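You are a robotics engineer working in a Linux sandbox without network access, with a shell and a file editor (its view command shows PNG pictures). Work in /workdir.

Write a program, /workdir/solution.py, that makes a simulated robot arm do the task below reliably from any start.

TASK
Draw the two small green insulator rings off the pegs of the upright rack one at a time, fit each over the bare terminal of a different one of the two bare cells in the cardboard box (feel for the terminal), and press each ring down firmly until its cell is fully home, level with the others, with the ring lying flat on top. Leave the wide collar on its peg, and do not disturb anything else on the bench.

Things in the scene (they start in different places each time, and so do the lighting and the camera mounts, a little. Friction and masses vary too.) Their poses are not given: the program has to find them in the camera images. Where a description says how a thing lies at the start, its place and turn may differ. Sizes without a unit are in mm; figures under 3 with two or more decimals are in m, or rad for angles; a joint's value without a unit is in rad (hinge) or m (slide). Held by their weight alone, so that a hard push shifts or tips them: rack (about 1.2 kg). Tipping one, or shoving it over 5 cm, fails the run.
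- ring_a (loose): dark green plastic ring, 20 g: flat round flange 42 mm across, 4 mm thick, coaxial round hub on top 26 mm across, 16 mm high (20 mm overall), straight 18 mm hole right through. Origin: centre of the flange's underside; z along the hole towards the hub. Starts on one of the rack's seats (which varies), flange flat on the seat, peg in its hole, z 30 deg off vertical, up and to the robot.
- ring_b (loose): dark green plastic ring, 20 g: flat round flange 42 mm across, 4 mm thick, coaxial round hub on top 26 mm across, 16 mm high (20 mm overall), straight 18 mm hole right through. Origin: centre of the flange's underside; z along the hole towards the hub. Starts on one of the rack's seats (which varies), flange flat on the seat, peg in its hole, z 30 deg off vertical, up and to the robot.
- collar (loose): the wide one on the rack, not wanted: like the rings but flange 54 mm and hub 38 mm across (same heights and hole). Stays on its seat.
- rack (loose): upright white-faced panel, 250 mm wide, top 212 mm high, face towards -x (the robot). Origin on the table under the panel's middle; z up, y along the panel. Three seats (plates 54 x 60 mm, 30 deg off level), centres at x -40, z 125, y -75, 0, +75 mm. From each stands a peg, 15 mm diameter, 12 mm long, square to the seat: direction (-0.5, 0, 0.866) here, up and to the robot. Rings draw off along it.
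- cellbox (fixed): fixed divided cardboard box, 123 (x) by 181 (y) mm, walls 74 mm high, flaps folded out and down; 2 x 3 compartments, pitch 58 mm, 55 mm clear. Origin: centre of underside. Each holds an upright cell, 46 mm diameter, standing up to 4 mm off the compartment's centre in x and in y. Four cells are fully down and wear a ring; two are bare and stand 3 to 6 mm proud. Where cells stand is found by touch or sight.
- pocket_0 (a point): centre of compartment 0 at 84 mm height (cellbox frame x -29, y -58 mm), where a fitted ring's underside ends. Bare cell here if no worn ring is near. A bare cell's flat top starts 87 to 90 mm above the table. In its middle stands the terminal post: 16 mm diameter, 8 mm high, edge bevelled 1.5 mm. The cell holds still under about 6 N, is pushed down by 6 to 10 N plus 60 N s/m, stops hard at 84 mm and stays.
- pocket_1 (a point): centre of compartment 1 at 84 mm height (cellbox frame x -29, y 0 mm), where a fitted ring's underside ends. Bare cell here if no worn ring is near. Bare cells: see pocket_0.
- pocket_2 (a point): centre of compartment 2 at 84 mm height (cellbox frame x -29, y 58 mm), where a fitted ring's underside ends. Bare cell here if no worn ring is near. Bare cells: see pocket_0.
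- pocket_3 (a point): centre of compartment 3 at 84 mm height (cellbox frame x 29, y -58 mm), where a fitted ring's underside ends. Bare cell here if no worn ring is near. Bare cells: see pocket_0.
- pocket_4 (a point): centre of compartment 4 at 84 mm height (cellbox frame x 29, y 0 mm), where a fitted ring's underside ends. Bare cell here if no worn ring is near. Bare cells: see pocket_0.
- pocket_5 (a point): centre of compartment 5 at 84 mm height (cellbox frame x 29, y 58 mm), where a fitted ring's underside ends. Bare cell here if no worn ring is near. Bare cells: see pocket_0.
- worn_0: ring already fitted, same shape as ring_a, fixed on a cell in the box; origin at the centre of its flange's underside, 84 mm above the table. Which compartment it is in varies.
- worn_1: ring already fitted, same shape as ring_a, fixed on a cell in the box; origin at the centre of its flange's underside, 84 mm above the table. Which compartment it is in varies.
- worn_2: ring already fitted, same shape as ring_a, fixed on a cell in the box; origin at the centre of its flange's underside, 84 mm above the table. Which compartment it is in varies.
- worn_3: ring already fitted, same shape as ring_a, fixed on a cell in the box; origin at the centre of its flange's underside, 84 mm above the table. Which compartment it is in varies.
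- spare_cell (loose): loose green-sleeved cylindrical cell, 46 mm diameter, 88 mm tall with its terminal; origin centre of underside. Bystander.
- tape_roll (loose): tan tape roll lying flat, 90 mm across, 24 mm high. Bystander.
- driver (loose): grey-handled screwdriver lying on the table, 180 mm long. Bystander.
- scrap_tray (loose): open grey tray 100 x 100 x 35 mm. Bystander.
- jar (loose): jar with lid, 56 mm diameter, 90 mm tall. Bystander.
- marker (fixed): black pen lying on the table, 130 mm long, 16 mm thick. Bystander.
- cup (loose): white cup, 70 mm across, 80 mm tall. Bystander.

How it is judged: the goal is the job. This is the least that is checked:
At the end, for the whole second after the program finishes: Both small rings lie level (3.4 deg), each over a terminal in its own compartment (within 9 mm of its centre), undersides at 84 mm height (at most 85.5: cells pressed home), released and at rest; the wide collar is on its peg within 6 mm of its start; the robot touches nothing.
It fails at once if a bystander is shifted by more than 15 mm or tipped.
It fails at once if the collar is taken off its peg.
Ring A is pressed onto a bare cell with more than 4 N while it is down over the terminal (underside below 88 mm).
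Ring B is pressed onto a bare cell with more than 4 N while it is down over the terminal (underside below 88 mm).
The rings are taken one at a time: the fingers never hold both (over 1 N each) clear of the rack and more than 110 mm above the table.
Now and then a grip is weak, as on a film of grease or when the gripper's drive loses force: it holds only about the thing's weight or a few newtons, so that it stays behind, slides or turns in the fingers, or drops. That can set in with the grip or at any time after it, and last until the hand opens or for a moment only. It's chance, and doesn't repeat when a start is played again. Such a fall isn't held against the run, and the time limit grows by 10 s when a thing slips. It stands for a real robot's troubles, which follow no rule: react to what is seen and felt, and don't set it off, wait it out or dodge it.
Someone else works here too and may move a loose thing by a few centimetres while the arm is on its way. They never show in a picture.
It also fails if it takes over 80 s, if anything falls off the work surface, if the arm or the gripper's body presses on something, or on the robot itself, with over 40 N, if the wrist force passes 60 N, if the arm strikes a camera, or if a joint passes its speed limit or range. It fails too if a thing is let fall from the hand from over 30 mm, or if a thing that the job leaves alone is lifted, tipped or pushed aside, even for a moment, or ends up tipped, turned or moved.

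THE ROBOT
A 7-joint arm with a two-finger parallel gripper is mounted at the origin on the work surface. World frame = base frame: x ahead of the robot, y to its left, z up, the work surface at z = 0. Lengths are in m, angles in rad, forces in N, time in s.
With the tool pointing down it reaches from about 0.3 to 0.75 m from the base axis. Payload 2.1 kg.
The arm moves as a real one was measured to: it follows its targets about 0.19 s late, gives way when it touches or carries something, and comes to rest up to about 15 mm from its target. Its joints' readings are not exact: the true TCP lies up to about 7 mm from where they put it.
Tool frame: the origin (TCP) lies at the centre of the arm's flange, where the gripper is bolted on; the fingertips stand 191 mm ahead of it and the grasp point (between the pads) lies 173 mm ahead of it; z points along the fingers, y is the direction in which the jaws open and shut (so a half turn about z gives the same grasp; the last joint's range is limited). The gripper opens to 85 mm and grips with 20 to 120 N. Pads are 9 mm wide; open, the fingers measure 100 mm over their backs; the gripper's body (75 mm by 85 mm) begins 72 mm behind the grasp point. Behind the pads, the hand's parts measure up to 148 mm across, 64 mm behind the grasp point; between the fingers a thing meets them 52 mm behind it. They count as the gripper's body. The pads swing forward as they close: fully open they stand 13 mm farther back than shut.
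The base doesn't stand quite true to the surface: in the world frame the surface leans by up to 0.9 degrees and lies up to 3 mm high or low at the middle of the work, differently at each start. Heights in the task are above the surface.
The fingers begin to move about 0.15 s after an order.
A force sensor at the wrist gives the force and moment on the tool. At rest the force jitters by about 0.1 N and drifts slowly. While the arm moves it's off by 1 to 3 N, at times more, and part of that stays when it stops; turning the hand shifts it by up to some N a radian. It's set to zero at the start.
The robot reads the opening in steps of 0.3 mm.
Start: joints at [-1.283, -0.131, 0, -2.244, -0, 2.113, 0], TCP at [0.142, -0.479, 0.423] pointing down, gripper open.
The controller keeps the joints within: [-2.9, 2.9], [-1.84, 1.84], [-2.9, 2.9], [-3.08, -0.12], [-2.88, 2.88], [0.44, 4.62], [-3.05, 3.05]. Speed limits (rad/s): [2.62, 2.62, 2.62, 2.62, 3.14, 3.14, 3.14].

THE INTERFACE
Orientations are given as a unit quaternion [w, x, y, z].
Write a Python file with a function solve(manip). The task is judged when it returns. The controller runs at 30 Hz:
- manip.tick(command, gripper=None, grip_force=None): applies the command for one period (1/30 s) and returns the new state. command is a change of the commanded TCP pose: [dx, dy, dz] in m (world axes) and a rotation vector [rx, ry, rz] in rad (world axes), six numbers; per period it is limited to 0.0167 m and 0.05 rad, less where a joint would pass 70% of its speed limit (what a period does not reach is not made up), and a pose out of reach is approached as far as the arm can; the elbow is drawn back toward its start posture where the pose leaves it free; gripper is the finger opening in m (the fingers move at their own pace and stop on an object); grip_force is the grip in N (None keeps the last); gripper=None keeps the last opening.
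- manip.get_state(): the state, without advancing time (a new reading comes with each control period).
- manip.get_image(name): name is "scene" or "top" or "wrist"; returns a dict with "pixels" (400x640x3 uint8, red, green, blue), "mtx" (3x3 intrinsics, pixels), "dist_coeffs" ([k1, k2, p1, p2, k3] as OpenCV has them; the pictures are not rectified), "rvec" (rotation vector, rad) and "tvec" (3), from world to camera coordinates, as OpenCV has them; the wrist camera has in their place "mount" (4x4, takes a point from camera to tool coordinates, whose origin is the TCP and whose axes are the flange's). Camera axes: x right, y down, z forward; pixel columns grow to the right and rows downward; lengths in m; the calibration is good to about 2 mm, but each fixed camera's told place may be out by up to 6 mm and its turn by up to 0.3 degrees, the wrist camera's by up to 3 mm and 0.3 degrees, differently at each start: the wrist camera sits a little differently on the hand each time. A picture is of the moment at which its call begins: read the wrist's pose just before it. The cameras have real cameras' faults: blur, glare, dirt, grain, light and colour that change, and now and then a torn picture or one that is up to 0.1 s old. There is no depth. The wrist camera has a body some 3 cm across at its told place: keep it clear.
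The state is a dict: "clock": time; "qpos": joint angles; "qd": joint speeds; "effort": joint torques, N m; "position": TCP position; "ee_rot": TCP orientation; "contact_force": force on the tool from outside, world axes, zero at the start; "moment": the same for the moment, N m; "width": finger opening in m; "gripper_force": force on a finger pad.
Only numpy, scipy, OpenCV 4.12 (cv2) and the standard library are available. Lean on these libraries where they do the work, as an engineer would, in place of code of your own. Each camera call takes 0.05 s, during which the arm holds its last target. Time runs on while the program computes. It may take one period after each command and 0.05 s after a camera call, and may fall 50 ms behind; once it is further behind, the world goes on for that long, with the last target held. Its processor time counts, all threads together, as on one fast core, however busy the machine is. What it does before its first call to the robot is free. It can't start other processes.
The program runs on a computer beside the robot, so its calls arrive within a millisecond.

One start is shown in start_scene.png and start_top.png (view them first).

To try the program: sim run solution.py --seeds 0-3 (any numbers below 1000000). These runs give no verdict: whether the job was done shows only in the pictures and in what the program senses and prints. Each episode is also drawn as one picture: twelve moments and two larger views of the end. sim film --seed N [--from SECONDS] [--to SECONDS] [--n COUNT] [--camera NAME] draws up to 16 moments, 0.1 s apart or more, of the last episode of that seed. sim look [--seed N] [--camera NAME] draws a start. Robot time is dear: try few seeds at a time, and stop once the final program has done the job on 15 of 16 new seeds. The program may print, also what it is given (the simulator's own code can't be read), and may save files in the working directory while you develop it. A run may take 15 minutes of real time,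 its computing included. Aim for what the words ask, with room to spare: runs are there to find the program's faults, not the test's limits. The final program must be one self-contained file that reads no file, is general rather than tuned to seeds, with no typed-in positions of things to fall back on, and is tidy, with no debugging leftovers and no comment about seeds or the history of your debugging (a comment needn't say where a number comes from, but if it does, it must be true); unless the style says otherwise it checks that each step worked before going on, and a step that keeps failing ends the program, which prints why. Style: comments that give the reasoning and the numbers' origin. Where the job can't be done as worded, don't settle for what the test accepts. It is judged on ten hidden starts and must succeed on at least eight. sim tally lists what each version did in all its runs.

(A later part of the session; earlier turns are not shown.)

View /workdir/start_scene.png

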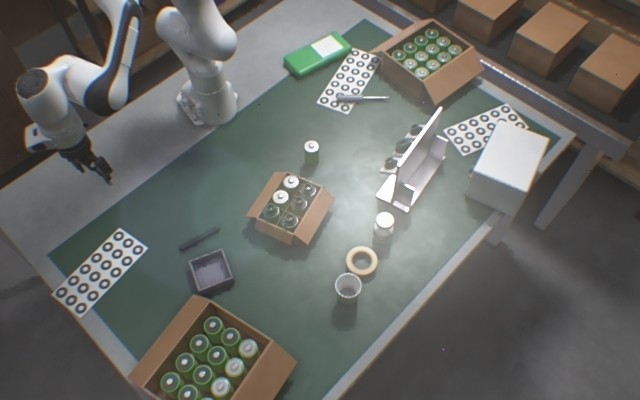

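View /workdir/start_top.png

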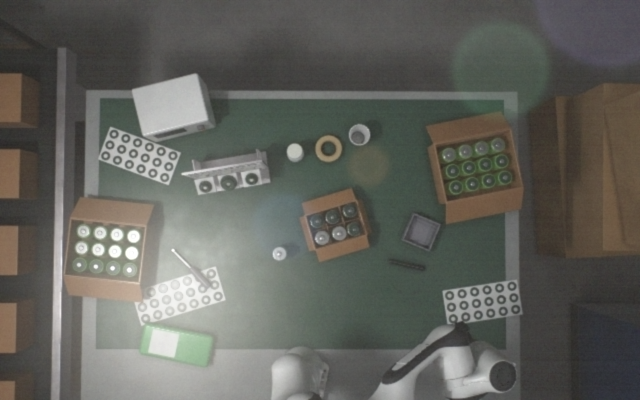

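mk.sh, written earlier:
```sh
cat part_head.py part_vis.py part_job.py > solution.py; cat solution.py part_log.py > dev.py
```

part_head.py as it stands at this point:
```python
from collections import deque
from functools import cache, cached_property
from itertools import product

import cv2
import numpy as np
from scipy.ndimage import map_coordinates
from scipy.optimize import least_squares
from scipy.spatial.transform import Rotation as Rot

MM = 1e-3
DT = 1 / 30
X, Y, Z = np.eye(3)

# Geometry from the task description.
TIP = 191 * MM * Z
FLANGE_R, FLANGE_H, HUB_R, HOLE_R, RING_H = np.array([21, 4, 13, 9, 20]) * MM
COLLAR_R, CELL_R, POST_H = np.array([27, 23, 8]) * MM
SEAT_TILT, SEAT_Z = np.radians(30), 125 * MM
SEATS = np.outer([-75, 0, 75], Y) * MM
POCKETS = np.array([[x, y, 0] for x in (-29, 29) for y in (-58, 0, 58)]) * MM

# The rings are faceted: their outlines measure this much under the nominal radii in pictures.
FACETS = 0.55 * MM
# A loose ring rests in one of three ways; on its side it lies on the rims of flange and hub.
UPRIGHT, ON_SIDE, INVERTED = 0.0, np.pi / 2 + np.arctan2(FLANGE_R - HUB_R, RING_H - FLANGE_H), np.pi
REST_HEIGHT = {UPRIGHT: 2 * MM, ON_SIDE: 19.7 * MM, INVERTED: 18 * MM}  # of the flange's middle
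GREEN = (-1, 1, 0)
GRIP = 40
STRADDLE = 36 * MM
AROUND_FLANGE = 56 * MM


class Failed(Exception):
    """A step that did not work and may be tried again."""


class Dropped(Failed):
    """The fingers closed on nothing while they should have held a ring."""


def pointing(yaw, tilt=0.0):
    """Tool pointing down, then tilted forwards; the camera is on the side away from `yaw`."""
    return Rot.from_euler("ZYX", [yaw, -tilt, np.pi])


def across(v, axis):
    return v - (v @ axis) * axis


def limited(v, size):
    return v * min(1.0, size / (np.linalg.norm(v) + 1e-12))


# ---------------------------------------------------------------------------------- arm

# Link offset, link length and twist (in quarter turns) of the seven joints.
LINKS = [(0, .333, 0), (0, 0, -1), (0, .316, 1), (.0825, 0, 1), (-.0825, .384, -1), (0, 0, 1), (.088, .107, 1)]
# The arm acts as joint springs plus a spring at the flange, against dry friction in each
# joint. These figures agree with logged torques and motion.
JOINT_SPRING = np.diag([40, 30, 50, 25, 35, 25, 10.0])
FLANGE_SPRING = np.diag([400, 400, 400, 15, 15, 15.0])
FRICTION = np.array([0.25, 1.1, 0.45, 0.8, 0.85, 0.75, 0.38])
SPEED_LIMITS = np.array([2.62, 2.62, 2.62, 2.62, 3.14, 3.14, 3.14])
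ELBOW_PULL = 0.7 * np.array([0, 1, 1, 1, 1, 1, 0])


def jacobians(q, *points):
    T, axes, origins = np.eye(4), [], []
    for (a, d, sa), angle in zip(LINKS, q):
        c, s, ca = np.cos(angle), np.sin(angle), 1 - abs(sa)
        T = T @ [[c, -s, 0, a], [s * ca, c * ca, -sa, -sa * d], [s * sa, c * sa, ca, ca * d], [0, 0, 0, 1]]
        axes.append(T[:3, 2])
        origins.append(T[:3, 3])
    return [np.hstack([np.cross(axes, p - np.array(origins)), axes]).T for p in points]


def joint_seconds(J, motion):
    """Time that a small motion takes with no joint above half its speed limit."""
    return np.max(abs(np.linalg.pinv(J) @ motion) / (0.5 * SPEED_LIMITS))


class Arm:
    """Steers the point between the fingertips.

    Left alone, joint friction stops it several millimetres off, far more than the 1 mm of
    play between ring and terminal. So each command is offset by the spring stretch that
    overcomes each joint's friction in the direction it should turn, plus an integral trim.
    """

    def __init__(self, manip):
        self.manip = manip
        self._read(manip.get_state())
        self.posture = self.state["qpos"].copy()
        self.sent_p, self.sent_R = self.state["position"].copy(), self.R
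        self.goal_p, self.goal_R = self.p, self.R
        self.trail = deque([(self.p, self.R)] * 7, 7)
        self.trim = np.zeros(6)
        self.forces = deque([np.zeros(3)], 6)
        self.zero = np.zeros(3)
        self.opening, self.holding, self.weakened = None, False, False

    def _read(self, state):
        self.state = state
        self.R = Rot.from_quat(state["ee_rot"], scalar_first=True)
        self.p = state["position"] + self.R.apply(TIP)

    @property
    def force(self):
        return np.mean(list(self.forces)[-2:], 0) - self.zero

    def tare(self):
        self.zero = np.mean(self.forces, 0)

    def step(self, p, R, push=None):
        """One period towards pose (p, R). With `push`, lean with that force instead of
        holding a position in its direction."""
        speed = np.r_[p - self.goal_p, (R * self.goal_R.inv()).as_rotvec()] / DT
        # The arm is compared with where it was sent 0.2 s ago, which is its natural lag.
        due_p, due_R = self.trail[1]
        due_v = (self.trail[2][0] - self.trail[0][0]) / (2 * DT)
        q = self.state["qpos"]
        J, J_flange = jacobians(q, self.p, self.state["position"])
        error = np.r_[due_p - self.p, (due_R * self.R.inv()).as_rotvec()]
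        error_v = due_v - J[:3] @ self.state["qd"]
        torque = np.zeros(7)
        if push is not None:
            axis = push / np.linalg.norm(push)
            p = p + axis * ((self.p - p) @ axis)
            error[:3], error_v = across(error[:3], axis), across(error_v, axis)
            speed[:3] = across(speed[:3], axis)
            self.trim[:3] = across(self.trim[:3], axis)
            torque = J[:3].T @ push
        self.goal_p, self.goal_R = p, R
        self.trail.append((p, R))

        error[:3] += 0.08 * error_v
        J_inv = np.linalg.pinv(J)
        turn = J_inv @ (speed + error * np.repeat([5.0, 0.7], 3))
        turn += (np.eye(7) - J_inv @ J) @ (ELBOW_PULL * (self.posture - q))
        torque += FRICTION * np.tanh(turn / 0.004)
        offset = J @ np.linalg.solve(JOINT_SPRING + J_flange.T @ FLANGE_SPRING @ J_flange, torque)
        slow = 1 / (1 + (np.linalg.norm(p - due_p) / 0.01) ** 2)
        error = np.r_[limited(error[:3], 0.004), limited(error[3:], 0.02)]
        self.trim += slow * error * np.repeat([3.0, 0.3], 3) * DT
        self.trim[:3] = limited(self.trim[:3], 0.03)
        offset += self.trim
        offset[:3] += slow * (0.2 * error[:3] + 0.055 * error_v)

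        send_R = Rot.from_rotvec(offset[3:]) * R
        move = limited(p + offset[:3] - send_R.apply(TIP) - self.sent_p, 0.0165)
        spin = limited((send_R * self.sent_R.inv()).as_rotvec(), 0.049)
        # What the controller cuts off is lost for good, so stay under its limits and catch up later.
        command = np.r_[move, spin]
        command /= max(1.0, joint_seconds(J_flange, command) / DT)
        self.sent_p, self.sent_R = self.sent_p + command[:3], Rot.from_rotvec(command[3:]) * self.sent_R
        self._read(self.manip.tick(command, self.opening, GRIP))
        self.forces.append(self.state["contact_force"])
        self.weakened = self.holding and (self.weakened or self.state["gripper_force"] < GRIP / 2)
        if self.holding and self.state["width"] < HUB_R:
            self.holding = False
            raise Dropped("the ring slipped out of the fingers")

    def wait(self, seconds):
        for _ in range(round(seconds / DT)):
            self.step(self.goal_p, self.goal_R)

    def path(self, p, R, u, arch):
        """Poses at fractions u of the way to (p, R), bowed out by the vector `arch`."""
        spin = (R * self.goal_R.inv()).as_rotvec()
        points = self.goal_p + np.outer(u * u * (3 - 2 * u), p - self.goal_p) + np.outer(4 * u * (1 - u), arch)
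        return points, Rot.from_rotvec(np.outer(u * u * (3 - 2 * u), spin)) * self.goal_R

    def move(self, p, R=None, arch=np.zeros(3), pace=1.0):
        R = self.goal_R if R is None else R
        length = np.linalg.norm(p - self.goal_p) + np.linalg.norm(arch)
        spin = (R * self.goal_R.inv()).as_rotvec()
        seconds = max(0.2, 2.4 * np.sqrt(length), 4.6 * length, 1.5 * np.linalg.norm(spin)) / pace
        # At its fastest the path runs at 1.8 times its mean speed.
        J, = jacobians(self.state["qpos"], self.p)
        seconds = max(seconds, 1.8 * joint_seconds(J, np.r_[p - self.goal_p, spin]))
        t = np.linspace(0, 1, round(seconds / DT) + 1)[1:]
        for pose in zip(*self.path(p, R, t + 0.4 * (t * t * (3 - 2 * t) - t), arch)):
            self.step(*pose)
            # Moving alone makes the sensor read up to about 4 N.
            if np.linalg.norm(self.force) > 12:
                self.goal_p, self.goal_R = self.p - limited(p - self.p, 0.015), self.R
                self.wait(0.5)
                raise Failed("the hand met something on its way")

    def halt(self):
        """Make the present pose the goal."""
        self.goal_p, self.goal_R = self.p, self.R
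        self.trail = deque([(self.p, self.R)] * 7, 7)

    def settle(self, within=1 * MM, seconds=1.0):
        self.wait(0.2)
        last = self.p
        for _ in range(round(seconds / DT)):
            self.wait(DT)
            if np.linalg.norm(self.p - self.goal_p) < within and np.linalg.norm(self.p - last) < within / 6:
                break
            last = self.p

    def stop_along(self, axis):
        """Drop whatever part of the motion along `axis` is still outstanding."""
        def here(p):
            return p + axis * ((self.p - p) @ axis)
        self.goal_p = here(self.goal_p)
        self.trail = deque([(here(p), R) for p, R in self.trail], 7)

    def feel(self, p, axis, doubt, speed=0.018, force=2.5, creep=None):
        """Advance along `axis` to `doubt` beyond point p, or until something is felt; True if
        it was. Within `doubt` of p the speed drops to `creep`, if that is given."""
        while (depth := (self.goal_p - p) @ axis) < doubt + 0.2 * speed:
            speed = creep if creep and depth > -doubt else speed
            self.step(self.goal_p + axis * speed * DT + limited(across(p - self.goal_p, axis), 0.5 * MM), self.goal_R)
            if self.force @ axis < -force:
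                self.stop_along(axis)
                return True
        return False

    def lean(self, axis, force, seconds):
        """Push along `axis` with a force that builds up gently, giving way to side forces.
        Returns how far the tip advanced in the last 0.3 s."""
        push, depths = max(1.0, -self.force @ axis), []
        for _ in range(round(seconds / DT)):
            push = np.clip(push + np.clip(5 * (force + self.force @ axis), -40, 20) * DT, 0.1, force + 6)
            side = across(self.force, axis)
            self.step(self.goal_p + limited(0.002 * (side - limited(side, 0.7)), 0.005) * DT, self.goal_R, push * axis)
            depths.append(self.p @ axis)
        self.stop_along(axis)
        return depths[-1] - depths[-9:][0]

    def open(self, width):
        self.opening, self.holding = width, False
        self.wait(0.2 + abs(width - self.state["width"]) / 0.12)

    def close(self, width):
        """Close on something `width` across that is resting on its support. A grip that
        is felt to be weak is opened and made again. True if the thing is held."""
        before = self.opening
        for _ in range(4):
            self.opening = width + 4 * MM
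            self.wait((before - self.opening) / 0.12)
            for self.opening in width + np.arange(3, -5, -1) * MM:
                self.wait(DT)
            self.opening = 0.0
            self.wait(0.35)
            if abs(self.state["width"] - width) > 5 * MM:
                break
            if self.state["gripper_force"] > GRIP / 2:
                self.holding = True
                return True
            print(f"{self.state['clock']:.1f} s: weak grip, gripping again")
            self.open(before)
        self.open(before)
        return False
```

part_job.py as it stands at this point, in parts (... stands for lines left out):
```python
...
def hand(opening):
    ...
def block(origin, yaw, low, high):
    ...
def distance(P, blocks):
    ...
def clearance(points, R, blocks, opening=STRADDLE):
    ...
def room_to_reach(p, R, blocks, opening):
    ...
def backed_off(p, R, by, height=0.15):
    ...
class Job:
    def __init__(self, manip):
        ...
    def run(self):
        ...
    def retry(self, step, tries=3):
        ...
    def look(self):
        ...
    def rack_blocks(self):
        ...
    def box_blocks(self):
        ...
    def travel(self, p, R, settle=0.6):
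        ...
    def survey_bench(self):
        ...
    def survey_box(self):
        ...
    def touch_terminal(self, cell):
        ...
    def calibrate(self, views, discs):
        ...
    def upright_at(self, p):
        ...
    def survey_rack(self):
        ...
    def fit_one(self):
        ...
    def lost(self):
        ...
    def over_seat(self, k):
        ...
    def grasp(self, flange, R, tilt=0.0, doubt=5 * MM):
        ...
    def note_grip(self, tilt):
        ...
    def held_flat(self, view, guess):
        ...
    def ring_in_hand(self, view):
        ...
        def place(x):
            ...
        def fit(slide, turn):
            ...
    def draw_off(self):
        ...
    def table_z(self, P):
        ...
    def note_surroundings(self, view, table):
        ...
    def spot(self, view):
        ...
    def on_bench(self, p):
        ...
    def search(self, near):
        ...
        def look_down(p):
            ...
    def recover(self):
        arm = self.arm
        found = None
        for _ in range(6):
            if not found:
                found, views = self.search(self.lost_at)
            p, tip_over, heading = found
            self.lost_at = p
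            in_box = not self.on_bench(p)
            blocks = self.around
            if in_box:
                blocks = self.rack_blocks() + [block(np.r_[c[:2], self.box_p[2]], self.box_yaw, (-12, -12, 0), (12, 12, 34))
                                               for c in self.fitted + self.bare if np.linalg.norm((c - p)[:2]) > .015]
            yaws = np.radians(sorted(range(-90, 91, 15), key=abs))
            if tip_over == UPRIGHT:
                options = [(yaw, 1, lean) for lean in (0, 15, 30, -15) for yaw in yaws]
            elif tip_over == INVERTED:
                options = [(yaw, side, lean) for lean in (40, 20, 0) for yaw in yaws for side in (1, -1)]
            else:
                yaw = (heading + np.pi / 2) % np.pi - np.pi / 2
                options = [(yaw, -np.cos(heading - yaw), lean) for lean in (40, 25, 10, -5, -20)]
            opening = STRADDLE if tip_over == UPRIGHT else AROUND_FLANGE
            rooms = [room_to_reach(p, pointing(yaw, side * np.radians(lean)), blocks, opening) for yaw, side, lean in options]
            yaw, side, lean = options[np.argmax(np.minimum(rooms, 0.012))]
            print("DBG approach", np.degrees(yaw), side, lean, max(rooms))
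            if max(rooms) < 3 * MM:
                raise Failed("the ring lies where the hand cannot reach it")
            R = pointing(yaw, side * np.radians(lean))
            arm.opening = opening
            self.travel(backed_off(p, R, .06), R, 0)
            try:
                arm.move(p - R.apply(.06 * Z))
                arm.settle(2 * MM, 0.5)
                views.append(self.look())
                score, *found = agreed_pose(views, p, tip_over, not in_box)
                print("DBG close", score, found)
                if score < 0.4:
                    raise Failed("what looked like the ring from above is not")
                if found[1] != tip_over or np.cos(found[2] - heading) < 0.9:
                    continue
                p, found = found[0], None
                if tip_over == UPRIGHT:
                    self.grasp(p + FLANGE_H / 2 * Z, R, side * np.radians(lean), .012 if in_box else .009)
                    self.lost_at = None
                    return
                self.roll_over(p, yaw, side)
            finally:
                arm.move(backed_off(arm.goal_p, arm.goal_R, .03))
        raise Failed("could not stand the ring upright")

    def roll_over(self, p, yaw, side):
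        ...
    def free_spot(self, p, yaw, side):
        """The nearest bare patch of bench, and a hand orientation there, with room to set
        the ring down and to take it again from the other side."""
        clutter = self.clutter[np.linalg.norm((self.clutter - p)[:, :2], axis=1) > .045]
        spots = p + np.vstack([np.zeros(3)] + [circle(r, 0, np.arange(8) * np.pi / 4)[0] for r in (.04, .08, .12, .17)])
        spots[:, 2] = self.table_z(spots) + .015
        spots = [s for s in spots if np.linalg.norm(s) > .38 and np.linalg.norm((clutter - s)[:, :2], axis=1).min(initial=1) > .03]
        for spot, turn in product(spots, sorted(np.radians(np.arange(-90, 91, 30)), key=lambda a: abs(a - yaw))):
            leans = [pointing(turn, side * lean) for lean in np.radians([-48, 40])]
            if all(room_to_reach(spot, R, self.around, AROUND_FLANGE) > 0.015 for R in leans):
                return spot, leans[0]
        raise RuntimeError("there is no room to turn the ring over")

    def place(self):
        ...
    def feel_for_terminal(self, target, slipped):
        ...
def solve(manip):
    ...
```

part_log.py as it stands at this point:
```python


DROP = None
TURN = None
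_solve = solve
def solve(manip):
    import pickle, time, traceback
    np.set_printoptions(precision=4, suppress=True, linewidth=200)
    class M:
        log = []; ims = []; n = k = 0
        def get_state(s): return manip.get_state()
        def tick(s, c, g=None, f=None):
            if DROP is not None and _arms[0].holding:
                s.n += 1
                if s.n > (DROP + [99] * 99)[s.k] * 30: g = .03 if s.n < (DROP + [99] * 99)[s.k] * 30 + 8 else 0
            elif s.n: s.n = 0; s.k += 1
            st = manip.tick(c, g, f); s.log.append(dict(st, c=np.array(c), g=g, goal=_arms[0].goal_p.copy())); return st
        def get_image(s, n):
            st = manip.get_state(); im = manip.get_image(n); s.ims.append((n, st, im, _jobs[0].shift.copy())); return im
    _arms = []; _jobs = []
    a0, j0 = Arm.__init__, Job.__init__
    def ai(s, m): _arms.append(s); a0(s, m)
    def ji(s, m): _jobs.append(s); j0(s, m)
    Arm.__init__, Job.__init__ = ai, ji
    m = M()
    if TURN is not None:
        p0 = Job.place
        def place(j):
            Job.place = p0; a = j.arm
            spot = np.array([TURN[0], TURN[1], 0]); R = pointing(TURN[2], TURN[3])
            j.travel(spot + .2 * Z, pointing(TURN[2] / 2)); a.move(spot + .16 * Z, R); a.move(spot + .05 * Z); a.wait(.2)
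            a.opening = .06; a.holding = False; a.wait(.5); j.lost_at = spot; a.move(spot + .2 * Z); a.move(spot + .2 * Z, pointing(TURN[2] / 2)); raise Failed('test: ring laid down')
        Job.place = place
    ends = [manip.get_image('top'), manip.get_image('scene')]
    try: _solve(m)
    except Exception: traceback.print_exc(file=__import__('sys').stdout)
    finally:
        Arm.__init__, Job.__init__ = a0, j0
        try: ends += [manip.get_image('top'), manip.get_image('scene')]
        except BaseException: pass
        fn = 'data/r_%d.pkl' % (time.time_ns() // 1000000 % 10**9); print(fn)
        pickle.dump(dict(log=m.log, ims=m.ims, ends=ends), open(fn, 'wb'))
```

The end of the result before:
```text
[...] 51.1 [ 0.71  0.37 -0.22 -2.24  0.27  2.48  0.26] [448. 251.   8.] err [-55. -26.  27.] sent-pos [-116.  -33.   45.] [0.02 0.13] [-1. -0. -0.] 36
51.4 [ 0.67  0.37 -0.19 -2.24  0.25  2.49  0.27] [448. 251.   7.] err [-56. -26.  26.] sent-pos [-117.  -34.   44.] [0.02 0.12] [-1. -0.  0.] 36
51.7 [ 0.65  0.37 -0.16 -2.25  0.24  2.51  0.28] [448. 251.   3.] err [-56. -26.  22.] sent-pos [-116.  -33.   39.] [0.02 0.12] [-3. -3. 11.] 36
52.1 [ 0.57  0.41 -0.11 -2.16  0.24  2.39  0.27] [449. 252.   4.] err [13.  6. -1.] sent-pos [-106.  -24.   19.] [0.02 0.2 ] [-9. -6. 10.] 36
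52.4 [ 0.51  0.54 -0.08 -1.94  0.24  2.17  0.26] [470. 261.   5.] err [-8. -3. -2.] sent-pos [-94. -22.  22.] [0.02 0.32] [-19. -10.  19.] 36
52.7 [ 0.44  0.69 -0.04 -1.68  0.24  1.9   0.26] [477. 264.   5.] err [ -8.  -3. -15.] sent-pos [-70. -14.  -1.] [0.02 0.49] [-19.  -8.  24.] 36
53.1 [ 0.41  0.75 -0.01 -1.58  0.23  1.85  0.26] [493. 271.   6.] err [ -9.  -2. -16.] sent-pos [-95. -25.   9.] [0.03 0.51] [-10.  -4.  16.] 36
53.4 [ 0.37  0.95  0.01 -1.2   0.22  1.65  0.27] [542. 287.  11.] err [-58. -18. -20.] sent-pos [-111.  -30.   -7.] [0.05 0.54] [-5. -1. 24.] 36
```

```bash
cd /workdir && python3 - <<'E'
import pickle,numpy as np,glob
from scipy.spatial.transform import Rotation as Rot
np.set_printoptions(precision=2,suppress=True,linewidth=220)
for f in sorted(glob.glob('data/r_*.pkl'))[-42:]:
    L=pickle.load(open(f,'rb'))['log']
    if len(L)<50 or 'goal' not in L[0]: continue
    q=np.array([s['qpos'] for s in L]); p=np.array([s['position'] for s in L])+Rot.from_quat([s['ee_rot'] for s in L],scalar_first=True).apply([0,0,.191]); g=np.array([s['goal'] for s in L])
    i=q[:,5].argmax(); print(f[7:-4],'q6max %.2f'%q[i,5],'at',p[i],'q4min %.2f q5 %.2f q7 %.2f'%(q[:,3].min(),abs(q[:,4]).max(),abs(q[:,6]).max()),'err %.0f'%(np.linalg.norm(p[6:]-g[:-6],axis=1).max()*1e3))
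E
```

```text
214432087 q6max 2.96 at [0.55 0.15 0.13] q4min -2.61 q5 1.01 q7 1.34 err 21
214527923 q6max 2.99 at [0.6  0.1  0.14] q4min -2.47 q5 0.86 q7 1.17 err 23
214535707 q6max 3.11 at [0.61 0.15 0.13] q4min -2.58 q5 0.67 q7 1.08 err 15
214799908 q6max 3.08 at [0.63 0.21 0.13] q4min -2.49 q5 0.53 q7 0.89 err 19
214803033 q6max 3.21 at [0.53 0.1  0.13] q4min -2.82 q5 1.02 q7 1.22 err 18
214828079 q6max 2.93 at [0.62 0.15 0.14] q4min -2.49 q5 0.84 q7 1.19 err 18
214885062 q6max 3.10 at [0.61 0.15 0.13] q4min -2.56 q5 0.38 q7 1.07 err 16
215141949 q6max 2.86 at [0.56 0.3  0.13] q4min -2.66 q5 0.94 q7 1.31 err 36
215158259 q6max 2.97 at [0.61 0.09 0.13] q4min -2.65 q5 0.94 q7 1.26 err 38
215220530 q6max 3.07 at [0.56 0.07 0.13] q4min -2.69 q5 0.92 q7 1.25 err 28
215631176 q6max 3.02 at [0.51 0.19 0.  ] q4min -2.77 q5 0.94 q7 1.39 err 44
215693504 q6max 3.07 at [0.56 0.07 0.13] q4min -2.72 q5 0.96 q7 1.05 err 38
215758766 q6max 2.34 at [ 0.54 -0.25  0.1 ] q4min -2.25 q5 0.10 q7 0.82 err 11
215783107 q6max 2.42 at [ 0.51 -0.18  0.1 ] q4min -2.32 q5 0.07 q7 0.95 err 13
215790648 q6max 3.07 at [0.6  0.31 0.13] q4min -2.47 q5 0.25 q7 1.19 err 21
215792639 q6max 2.96 at [0.52 0.22 0.13] q4min -2.78 q5 1.00 q7 1.39 err 20
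215794080 q6max 3.05 at [0.55 0.32 0.13] q4min -2.69 q5 0.85 q7 1.15 err 16
215883206 q6max 3.09 at [0.63 0.19 0.13] q4min -2.49 q5 0.49 q7 1.12 err 22
215998182 q6max 3.07 at [0.68 0.04 0.13] q4min -2.47 q5 0.30 q7 0.74 err 18
216000669 q6max 3.01 at [0.64 0.11 0.13] q4min -2.53 q5 0.71 q7 0.99 err 18
216004028 q6max 3.07 at [0.62 0.22 0.14] q4min -2.73 q5 0.66 q7 0.93 err 15
216007603 q6max 3.23 at [0.47 0.13 0.13] q4min -2.97 q5 0.28 q7 0.95 err 21
216066877 q6max 3.11 at [0.56 0.23 0.13] q4min -2.63 q5 0.84 q7 1.13 err 20
216067139 q6max 3.06 at [0.62 0.25 0.13] q4min -2.59 q5 0.57 q7 1.27 err 15
216140314 q6max 3.07 at [0.68 0.04 0.13] q4min -2.43 q5 0.17 q7 0.66 err 31
216145363 q6max 3.07 at [0.56 0.07 0.13] q4min -2.72 q5 0.96 q7 1.05 err 38
216145458 q6max 3.07 at [0.62 0.22 0.14] q4min -2.55 q5 0.41 q7 0.93 err 350
216187367 q6max 3.11 at [0.59 0.12 0.05] q4min -2.88 q5 1.79 q7 1.82 err 88
216449031 q6max 3.07 at [0.68 0.04 0.13] q4min -2.47 q5 0.30 q7 0.74 err 31
216456276 q6max 3.07 at [0.56 0.07 0.13] q4min -2.72 q5 0.94 q7 1.30 err 38
216516659 q6max 3.53 at [ 0.48 -0.21  0.11] q4min -2.97 q5 1.99 q7 2.17 err 78
216645233 q6max 3.07 at [0.61 0.22 0.14] q4min -2.73 q5 0.67 q7 0.93 err 25
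216645690 q6max 3.14 at [0.58 0.22 0.13] q4min -2.64 q5 0.71 q7 1.02 err 20
216656210 q6max 3.21 at [0.48 0.04 0.13] q4min -3.07 q5 1.03 q7 1.46 err 21
216671740 q6max 3.08 at [0.6  0.12 0.14] q4min -2.55 q5 0.71 q7 1.07 err 24
216811086 q6max 3.24 at [0.47 0.13 0.13] q4min -2.99 q5 0.27 q7 0.95 err 21
216999855 q6max 3.23 at [0.47 0.13 0.13] q4min -2.99 q5 0.28 q7 0.95 err 21
217229355 q6max 3.09 at [0.6  0.12 0.14] q4min -2.63 q5 0.84 q7 1.07 err 24
217386481 q6max 3.08 at [0.6  0.12 0.14] q4min -3.06 q5 2.07 q7 2.50 err 24
217568864 q6max 3.19 at [0.4  0.21 0.06] q4min -3.07 q5 2.84 q7 2.69 err 92
```

```bash
cd /workdir && python3 - <<'E'
import pickle,numpy as np
from scipy.spatial.transform import Rotation as Rot
np.set_printoptions(precision=2,suppress=True,linewidth=220)
L=pickle.load(open('data/r_216999855.pkl','rb'))['log']
for i,s in enumerate(L):
    if s['qpos'][3]<-2.7 and i%9==0:
        R=Rot.from_quat(s['ee_rot'],scalar_first=True); p=s['position']+R.apply([0,0,.191])
        print('%.1f'%s['clock'],s['qpos'],(p*1e3).round(),R.as_euler('ZYX')[:2],round(s['width']*1e3))
E
```

```text
10.9 [-0.17 -0.4   0.17 -2.71  0.18  2.59 -0.18] [458.   1. 191.] [ 0.04 -0.28] 36
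11.2 [-0.01 -0.56  0.29 -2.85  0.25  2.73 -0.06] [442.  97. 216.] [ 0.12 -0.44] 36
11.6 [ 0.03 -0.59  0.37 -2.9   0.26  2.84  0.01] [435. 133. 217.] [ 0.17 -0.51] 36
11.8 [ 0.03 -0.58  0.38 -2.91  0.26  2.87  0.01] [435. 135. 212.] [ 0.17 -0.52] 36
12.3 [ 0.03 -0.57  0.38 -2.91  0.27  2.88  0.01] [437. 135. 212.] [ 0.16 -0.53] 36
12.6 [ 0.01 -0.46  0.41 -2.93  0.27  3.02  0.02] [442. 131. 182.] [ 0.15 -0.53] 36
12.9 [ 0.   -0.42  0.41 -2.92  0.27  3.03  0.02] [445. 134. 175.] [ 0.14 -0.52] 36
13.2 [ 0.   -0.42  0.41 -2.92  0.27  3.03  0.02] [445. 133. 174.] [ 0.14 -0.52] 36
13.6 [ 0.   -0.42  0.4  -2.92  0.27  3.04  0.02] [446. 131. 174.] [ 0.13 -0.52] 36
13.9 [-0.01 -0.34  0.4  -2.92  0.27  3.14  0.02] [454. 131. 159.] [ 0.12 -0.54] 36
14.2 [-0.01 -0.3   0.41 -2.91  0.27  3.15  0.02] [458. 132. 152.] [ 0.11 -0.53] 36
14.5 [-0.01 -0.3   0.41 -2.91  0.27  3.16  0.02] [458. 132. 151.] [ 0.11 -0.53] 36
14.8 [-0.02 -0.28  0.41 -2.91  0.26  3.18  0.02] [460. 133. 148.] [ 0.11 -0.53] 36
15.1 [-0.06 -0.24  0.45 -2.9   0.25  3.2   0.02] [463. 134. 140.] [ 0.12 -0.53] 36
15.4 [-0.09 -0.21  0.47 -2.89  0.24  3.22  0.02] [466. 133. 135.] [ 0.12 -0.53] 36
15.7 [-0.1  -0.21  0.48 -2.89  0.24  3.23  0.02] [466. 134. 134.] [ 0.13 -0.53] 36
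16.0 [-0.1  -0.2   0.48 -2.88  0.23  3.23  0.03] [467. 134. 133.] [ 0.13 -0.53] 36
16.3 [-0.1  -0.21  0.48 -2.89  0.23  3.23  0.03] [467. 134. 135.] [ 0.13 -0.53] 36
16.6 [-0.1  -0.21  0.48 -2.89  0.22  3.23  0.04] [467. 134. 135.] [ 0.13 -0.53] 36
16.9 [-0.1  -0.21  0.48 -2.89  0.21  3.23  0.04] [467. 134. 135.] [ 0.13 -0.53] 26
17.2 [-0.1  -0.21  0.48 -2.89  0.21  3.23  0.05] [467. 134. 135.] [ 0.13 -0.53] 24
17.5 [-0.1  -0.21  0.48 -2.89  0.21  3.22  0.05] [466. 133. 135.] [ 0.13 -0.53] 24
17.8 [-0.03 -0.28  0.41 -2.9   0.21  3.15  0.05] [460. 132. 148.] [ 0.13 -0.52] 24
18.1 [ 0.02 -0.37  0.36 -2.94  0.21  3.1   0.05] [446. 127. 159.] [ 0.13 -0.52] 23
18.4 [ 0.05 -0.48  0.26 -2.98  0.21  2.97 -0.  ] [424.  96. 163.] [ 0.12 -0.47] 23
18.7 [-0.02 -0.54  0.13 -2.95  0.2   2.77 -0.13] [414.  34. 168.] [ 0.06 -0.37] 23
19.0 [-0.16 -0.43  0.02 -2.79  0.11  2.59 -0.22] [422. -52. 170.] [-0.   -0.24] 23
27.2 [-0.02 -0.37  0.29 -2.76  0.13  2.77  0.09] [464. 108. 184.] [ 0.07 -0.37] 36
27.5 [ 0.01 -0.43  0.48 -2.84  0.13  2.91  0.26] [440. 180. 185.] [ 0.12 -0.48] 36
27.8 [-0.02 -0.41  0.58 -2.86  0.09  2.99  0.36] [432. 207. 178.] [ 0.14 -0.52] 36
28.1 [-0.03 -0.39  0.59 -2.86  0.08  3.    0.36] [434. 207. 173.] [ 0.13 -0.52] 36
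28.4 [-0.03 -0.39  0.58 -2.86  0.06  3.    0.37] [436. 205. 174.] [ 0.14 -0.52] 36
28.7 [-0.1  -0.35  0.64 -2.86 -0.    3.08  0.42] [444. 204. 164.] [ 0.13 -0.54] 36
29.0 [-0.15 -0.29  0.66 -2.85 -0.04  3.11  0.45] [447. 205. 151.] [ 0.12 -0.52] 36
29.3 [-0.15 -0.29  0.66 -2.85 -0.07  3.11  0.47] [446. 207. 151.] [ 0.12 -0.53] 36
29.6 [-0.15 -0.29  0.66 -2.85 -0.1   3.12  0.5 ] [446. 208. 151.] [ 0.12 -0.53] 36
29.9 [-0.22 -0.26  0.71 -2.84 -0.15  3.14  0.53] [450. 209. 144.] [ 0.12 -0.53] 36
30.2 [-0.3  -0.24  0.78 -2.83 -0.19  3.16  0.56] [454. 209. 138.] [ 0.12 -0.53] 36
30.5 [-0.33 -0.23  0.8  -2.82 -0.21  3.17  0.58] [455. 209. 135.] [ 0.12 -0.52] 36
30.8 [-0.36 -0.22  0.82 -2.82 -0.23  3.17  0.59] [456. 209. 134.] [ 0.12 -0.53] 36
31.1 [-0.35 -0.23  0.81 -2.82 -0.23  3.17  0.6 ] [457. 208. 136.] [ 0.12 -0.53] 36
31.4 [-0.35 -0.23  0.81 -2.82 -0.24  3.17  0.61] [455. 209. 136.] [ 0.12 -0.53] 36
31.7 [-0.35 -0.23  0.81 -2.82 -0.25  3.17  0.62] [455. 209. 135.] [ 0.12 -0.53] 28
32.0 [-0.35 -0.23  0.81 -2.82 -0.27  3.17  0.63] [455. 209. 136.] [ 0.12 -0.53] 24
32.4 [-0.34 -0.23  0.8  -2.82 -0.28  3.17  0.63] [456. 208. 136.] [ 0.12 -0.53] 24
32.7 [-0.18 -0.26  0.64 -2.83 -0.26  3.12  0.61] [451. 206. 145.] [ 0.13 -0.52] 24
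33.0 [-0.04 -0.32  0.53 -2.85 -0.23  3.08  0.59] [441. 206. 159.] [ 0.13 -0.53] 24
33.3 [ 0.05 -0.37  0.44 -2.89 -0.2   3.04  0.57] [428. 198. 162.] [ 0.13 -0.52] 24
33.6 [ 0.15 -0.44  0.33 -2.93 -0.16  2.98  0.51] [416. 180. 167.] [ 0.11 -0.5 ] 26
33.9 [ 0.21 -0.51  0.2  -2.97 -0.13  2.9   0.43] [404. 149. 171.] [ 0.1  -0.46] 23
34.2 [ 0.23 -0.59  0.07 -2.99 -0.12  2.79  0.33] [395. 107. 173.] [ 0.07 -0.4 ] 23
34.5 [ 0.2  -0.63 -0.05 -2.98 -0.12  2.68  0.21] [389.  61. 173.] [ 0.04 -0.33] 23
34.8 [ 0.13 -0.6  -0.15 -2.93 -0.12  2.59  0.08] [388.   7. 170.] [ 0.01 -0.26] 23
35.1 [ 0.08 -0.52 -0.24 -2.84 -0.13  2.52 -0.02] [392. -46. 168.] [-0.03 -0.19] 23
35.4 [ 0.03 -0.41 -0.3  -2.74 -0.13  2.46 -0.1 ] [400. -95. 163.] [-0.06 -0.13] 23
```

```bash
cd /workdir && python3 - <<'E'
s=open('part_head.py').read()
s=s.replace('''ELBOW_PULL =''','''JOINT_LOW = np.array([-2.9, -1.84, -2.9, -3.08, -2.88, 0.44, -3.05]) + 0.06
JOINT_HIGH = np.array([2.9, 1.84, 2.9, -0.12, 2.88, 4.62, 3.05]) - 0.06
ELBOW_PULL =''')
s=s.replace('''        command = np.r_[move, spin]
        command /= max''','''        turn, ahead = np.linalg.pinv(J_flange) @ np.r_[move, spin], q + LAG * self.state["qd"]
        command = J_flange @ np.clip(turn, np.minimum(JOINT_LOW - ahead, 0), np.maximum(JOINT_HIGH - ahead, 0))
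        command /= max''')
s=s.replace("DT = 1 / 30\n","DT = 1 / 30\nLAG = 0.2\n")
s=s.replace("doubt + 0.2 * speed","doubt + LAG * speed")
s=s.replace('''                self.goal_p, self.goal_R = self.p - limited(p - self.p, 0.015), self.R
                self.wait(0.5)
''','''                self.halt()
                self.goal_p = self.p + limited(self.force, 0.01)
                self.wait(0.5)
''')
a=s.index("    def settle("); b=s.index("    def stop_along")
s=s[:a]+'''    def can_reach(self, p, R):
        """Whether the straight way to a pose keeps the joints in range and joint 6 short of
        pi. There the axes of joints 5 and 7 are parallel, and a sideways lean spins them both."""
        q, motion = self.state["qpos"], np.r_[p - self.p, (R * self.R.inv()).as_rotvec()] / 12
        for k in range(12):
            J, = jacobians(q, self.p + k * motion[:3])
            q = q + np.linalg.pinv(J) @ motion
            if np.any(q < JOINT_LOW) or np.any(q > JOINT_HIGH) or q[5] > 2.95:
                return False
        return True

    def settle(self, within, seconds):
        """Wait up to `seconds` to be at rest `within` that distance of the goal; longer if 10 mm off."""
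        self.wait(LAG)
        for waited in np.arange(0, 2, DT):
            last = self.p
            self.wait(DT)
            off, moved = np.linalg.norm(self.p - self.goal_p), np.linalg.norm(self.p - last)
            if off < within and moved < within / 6 or waited >= seconds - DT and off < 10 * MM:
                return
        raise RuntimeError("the arm does not get to where it is sent")

'''+s[b:]
open('part_head.py','w').write(s)
s=open('part_job.py').read()
a=s.index("            rooms = [room_to_reach(p"); b=s.index("            R = pointing(yaw, side * np.radians(lean))")
s=s[:a]+'''            turns = [pointing(yaw, side * np.radians(lean)) for yaw, side, lean in options]
            rooms = np.minimum([room_to_reach(p, R, blocks, opening) for R in turns], 12 * MM)
            k = next((k for k in np.argsort(-rooms, kind="stable") if rooms[k] > 3 * MM and arm.can_reach(p, turns[k])), None)
            if k is None:
                raise Failed("the ring lies where the hand cannot reach it")
            yaw, side, lean = options[k]
            print("DBG approach", np.degrees(yaw), side, lean, rooms[k])
'''+s[b:]
s=s.replace("            if all(room_to_reach(spot, R, self.around, AROUND_FLANGE) > 0.015 for R in leans):","            if all(room_to_reach(spot, R, self.around, AROUND_FLANGE) > 0.015 for R in leans) and self.arm.can_reach(spot, leans[0]):")
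open('part_job.py','w').write(s)
E
sh mk.sh; sed 's/^TURN = None/TURN = (.49,.14,1.5,-1.33)/' dev.py > devd.py; sim run devd.py --seeds 31 | grep -vE "DBG (bench|box|collar|rack|hover|tops|cal|cellB|loose)" | sed 's/np.float..//g; s/array//g'; sim tally | tail -2
```

```text
seed 31: stopped at 80.00 s: out of time (80.0 s, 2.51 s of it while the program computed)
  peaks (forces smoothed over 0.04 s; joint_speed as a share of its limit): {'wrist_N': 5.28, 'joint_speed': 0.59}
  printed:
    DBG seat 0.46165165 0.5331282528539668 [-2. -0.  2.]
    DBG touch True [-0.1768 -0.4137  0.1666]
    DBG gripped [-0.883   0.4842] 0.7777777777777778
    28.6 s: test: ring laid down
    DBG spot 719 [((0.4948805161749544), ([0.4534, 0.1778, 0.0261]), (2.0344439357957027), (0.2617993877991494))]
    DBG spot 651 [((0.5772043987668748), ([0.4513, 0.1782, 0.0261]), (2.0344439357957027), (0.2617993877991494))]
    DBG agreed 0.5354645546909877 [0.4514 0.1788 0.0261] 2.0344439357957027 0.2617993877991494
    DBG approach 14.999999999999996 -1.0 10 0.012
    DBG close 0.5338527675897863 [([0.4514, 0.1758, 0.0261]), (2.0344439357957027), (0.2617993877991494)]
    38.2 s: no firm grip on the ring's flange
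    DBG spot 553 [((0.4907537100060517), ([0.4545, 0.1749, 0.0261]), (2.0344439357957027), (0.2617993877991494))]
    DBG spot 620 [((0.5526085332239442), ([0.4544, 0.1746, 0.0261]), (2.0344439357957027), (0.2617993877991494))]
    DBG agreed 0.5242633783359227 [0.4555 0.1749 0.0261] 2.0344439357957027 0.1308996938995747
    DBG approach 7.500000000000004 -1.0 10 0.012
    DBG close 0.5392849883851267 [([0.4525, 0.1739, 0.0261]), (2.0344439357957027), (0.1308996938995747)]
    47.4 s: no firm grip on the ring's flange
    DBG spot 602 [((0.5019115071078766), ([0.4543, 0.1736, 0.0261]), (2.0344439357957027), (0.2617993877991494))]
    DBG spot 602 [((0.5629236619739563), ([0.4564, 0.1732, 0.0261]), (2.0344439357957027), (0.2617993877991494))]
    DBG agreed 0.5307788353242682 [0.4563 0.1726 0.0261] 2.0344439357957027 0.2617993877991494
    DBG approach 14.999999999999996 -1.0 10 0.012
    DBG close 0.5465489569582452 [([0.4543, 0.1716, 0.0261]), (2.0344439357957027), (0.1308996938995747)]
    56.5 s: no firm grip on the ring's flange
    DBG spot 581 [((0.467077088758188), ([0.4572, 0.1693, 0.0261]), (2.0344439357957027), (0.2617993877991494))]
    DBG spot 532 [((0.5291869486636448), ([0.4573, 0.1711, 0.0261]), (2.0344439357957027), (0.2617993877991494))]
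    DBG agreed 0.5080579292734101 [0.4572 0.1693 0.0261] 2.0344439357957027 0.1308996938995747
    DBG approach 7.500000000000004 -1.0 10 0.012
    DBG close 0.5080579292734101 [([0.4552, 0.1693, 0.0261]), (2.0344439357957027), (0.1308996938995747)]
    65.6 s: no firm grip on the ring's flange
    DBG spot 555 [((0.5009116099993467), ([0.4587, 0.1698, 0.0261]), (2.0344439357957027), (0.2617993877991494))]
    DBG spot 674 [((0.5517961078925208), ([0.4571, 0.172 , 0.0261]), (2.0344439357957027), (0.2617993877991494))]
    DBG agreed 0.5303043986904591 [0.4577 0.1718 0.0261] 2.0344439357957027 0.39269908169872414
    DBG approach 22.5 -1.0 10 0.012
    DBG close 0.5364037649978618 [([0.4577, 0.1688, 0.0261]), (2.0344439357957027), (0.39269908169872414)]
    data/r_217819971.pkl
seed 31 drawn, picture: /workdir/pics/film_56_31.png
1 run
version 21, devd.py: 1 runs, on seeds 31; peak wrist force 5 N, highest fall 18 mm, largest shift of a thing to be left alone 0 mm
The program as it stands hasn't run.
```

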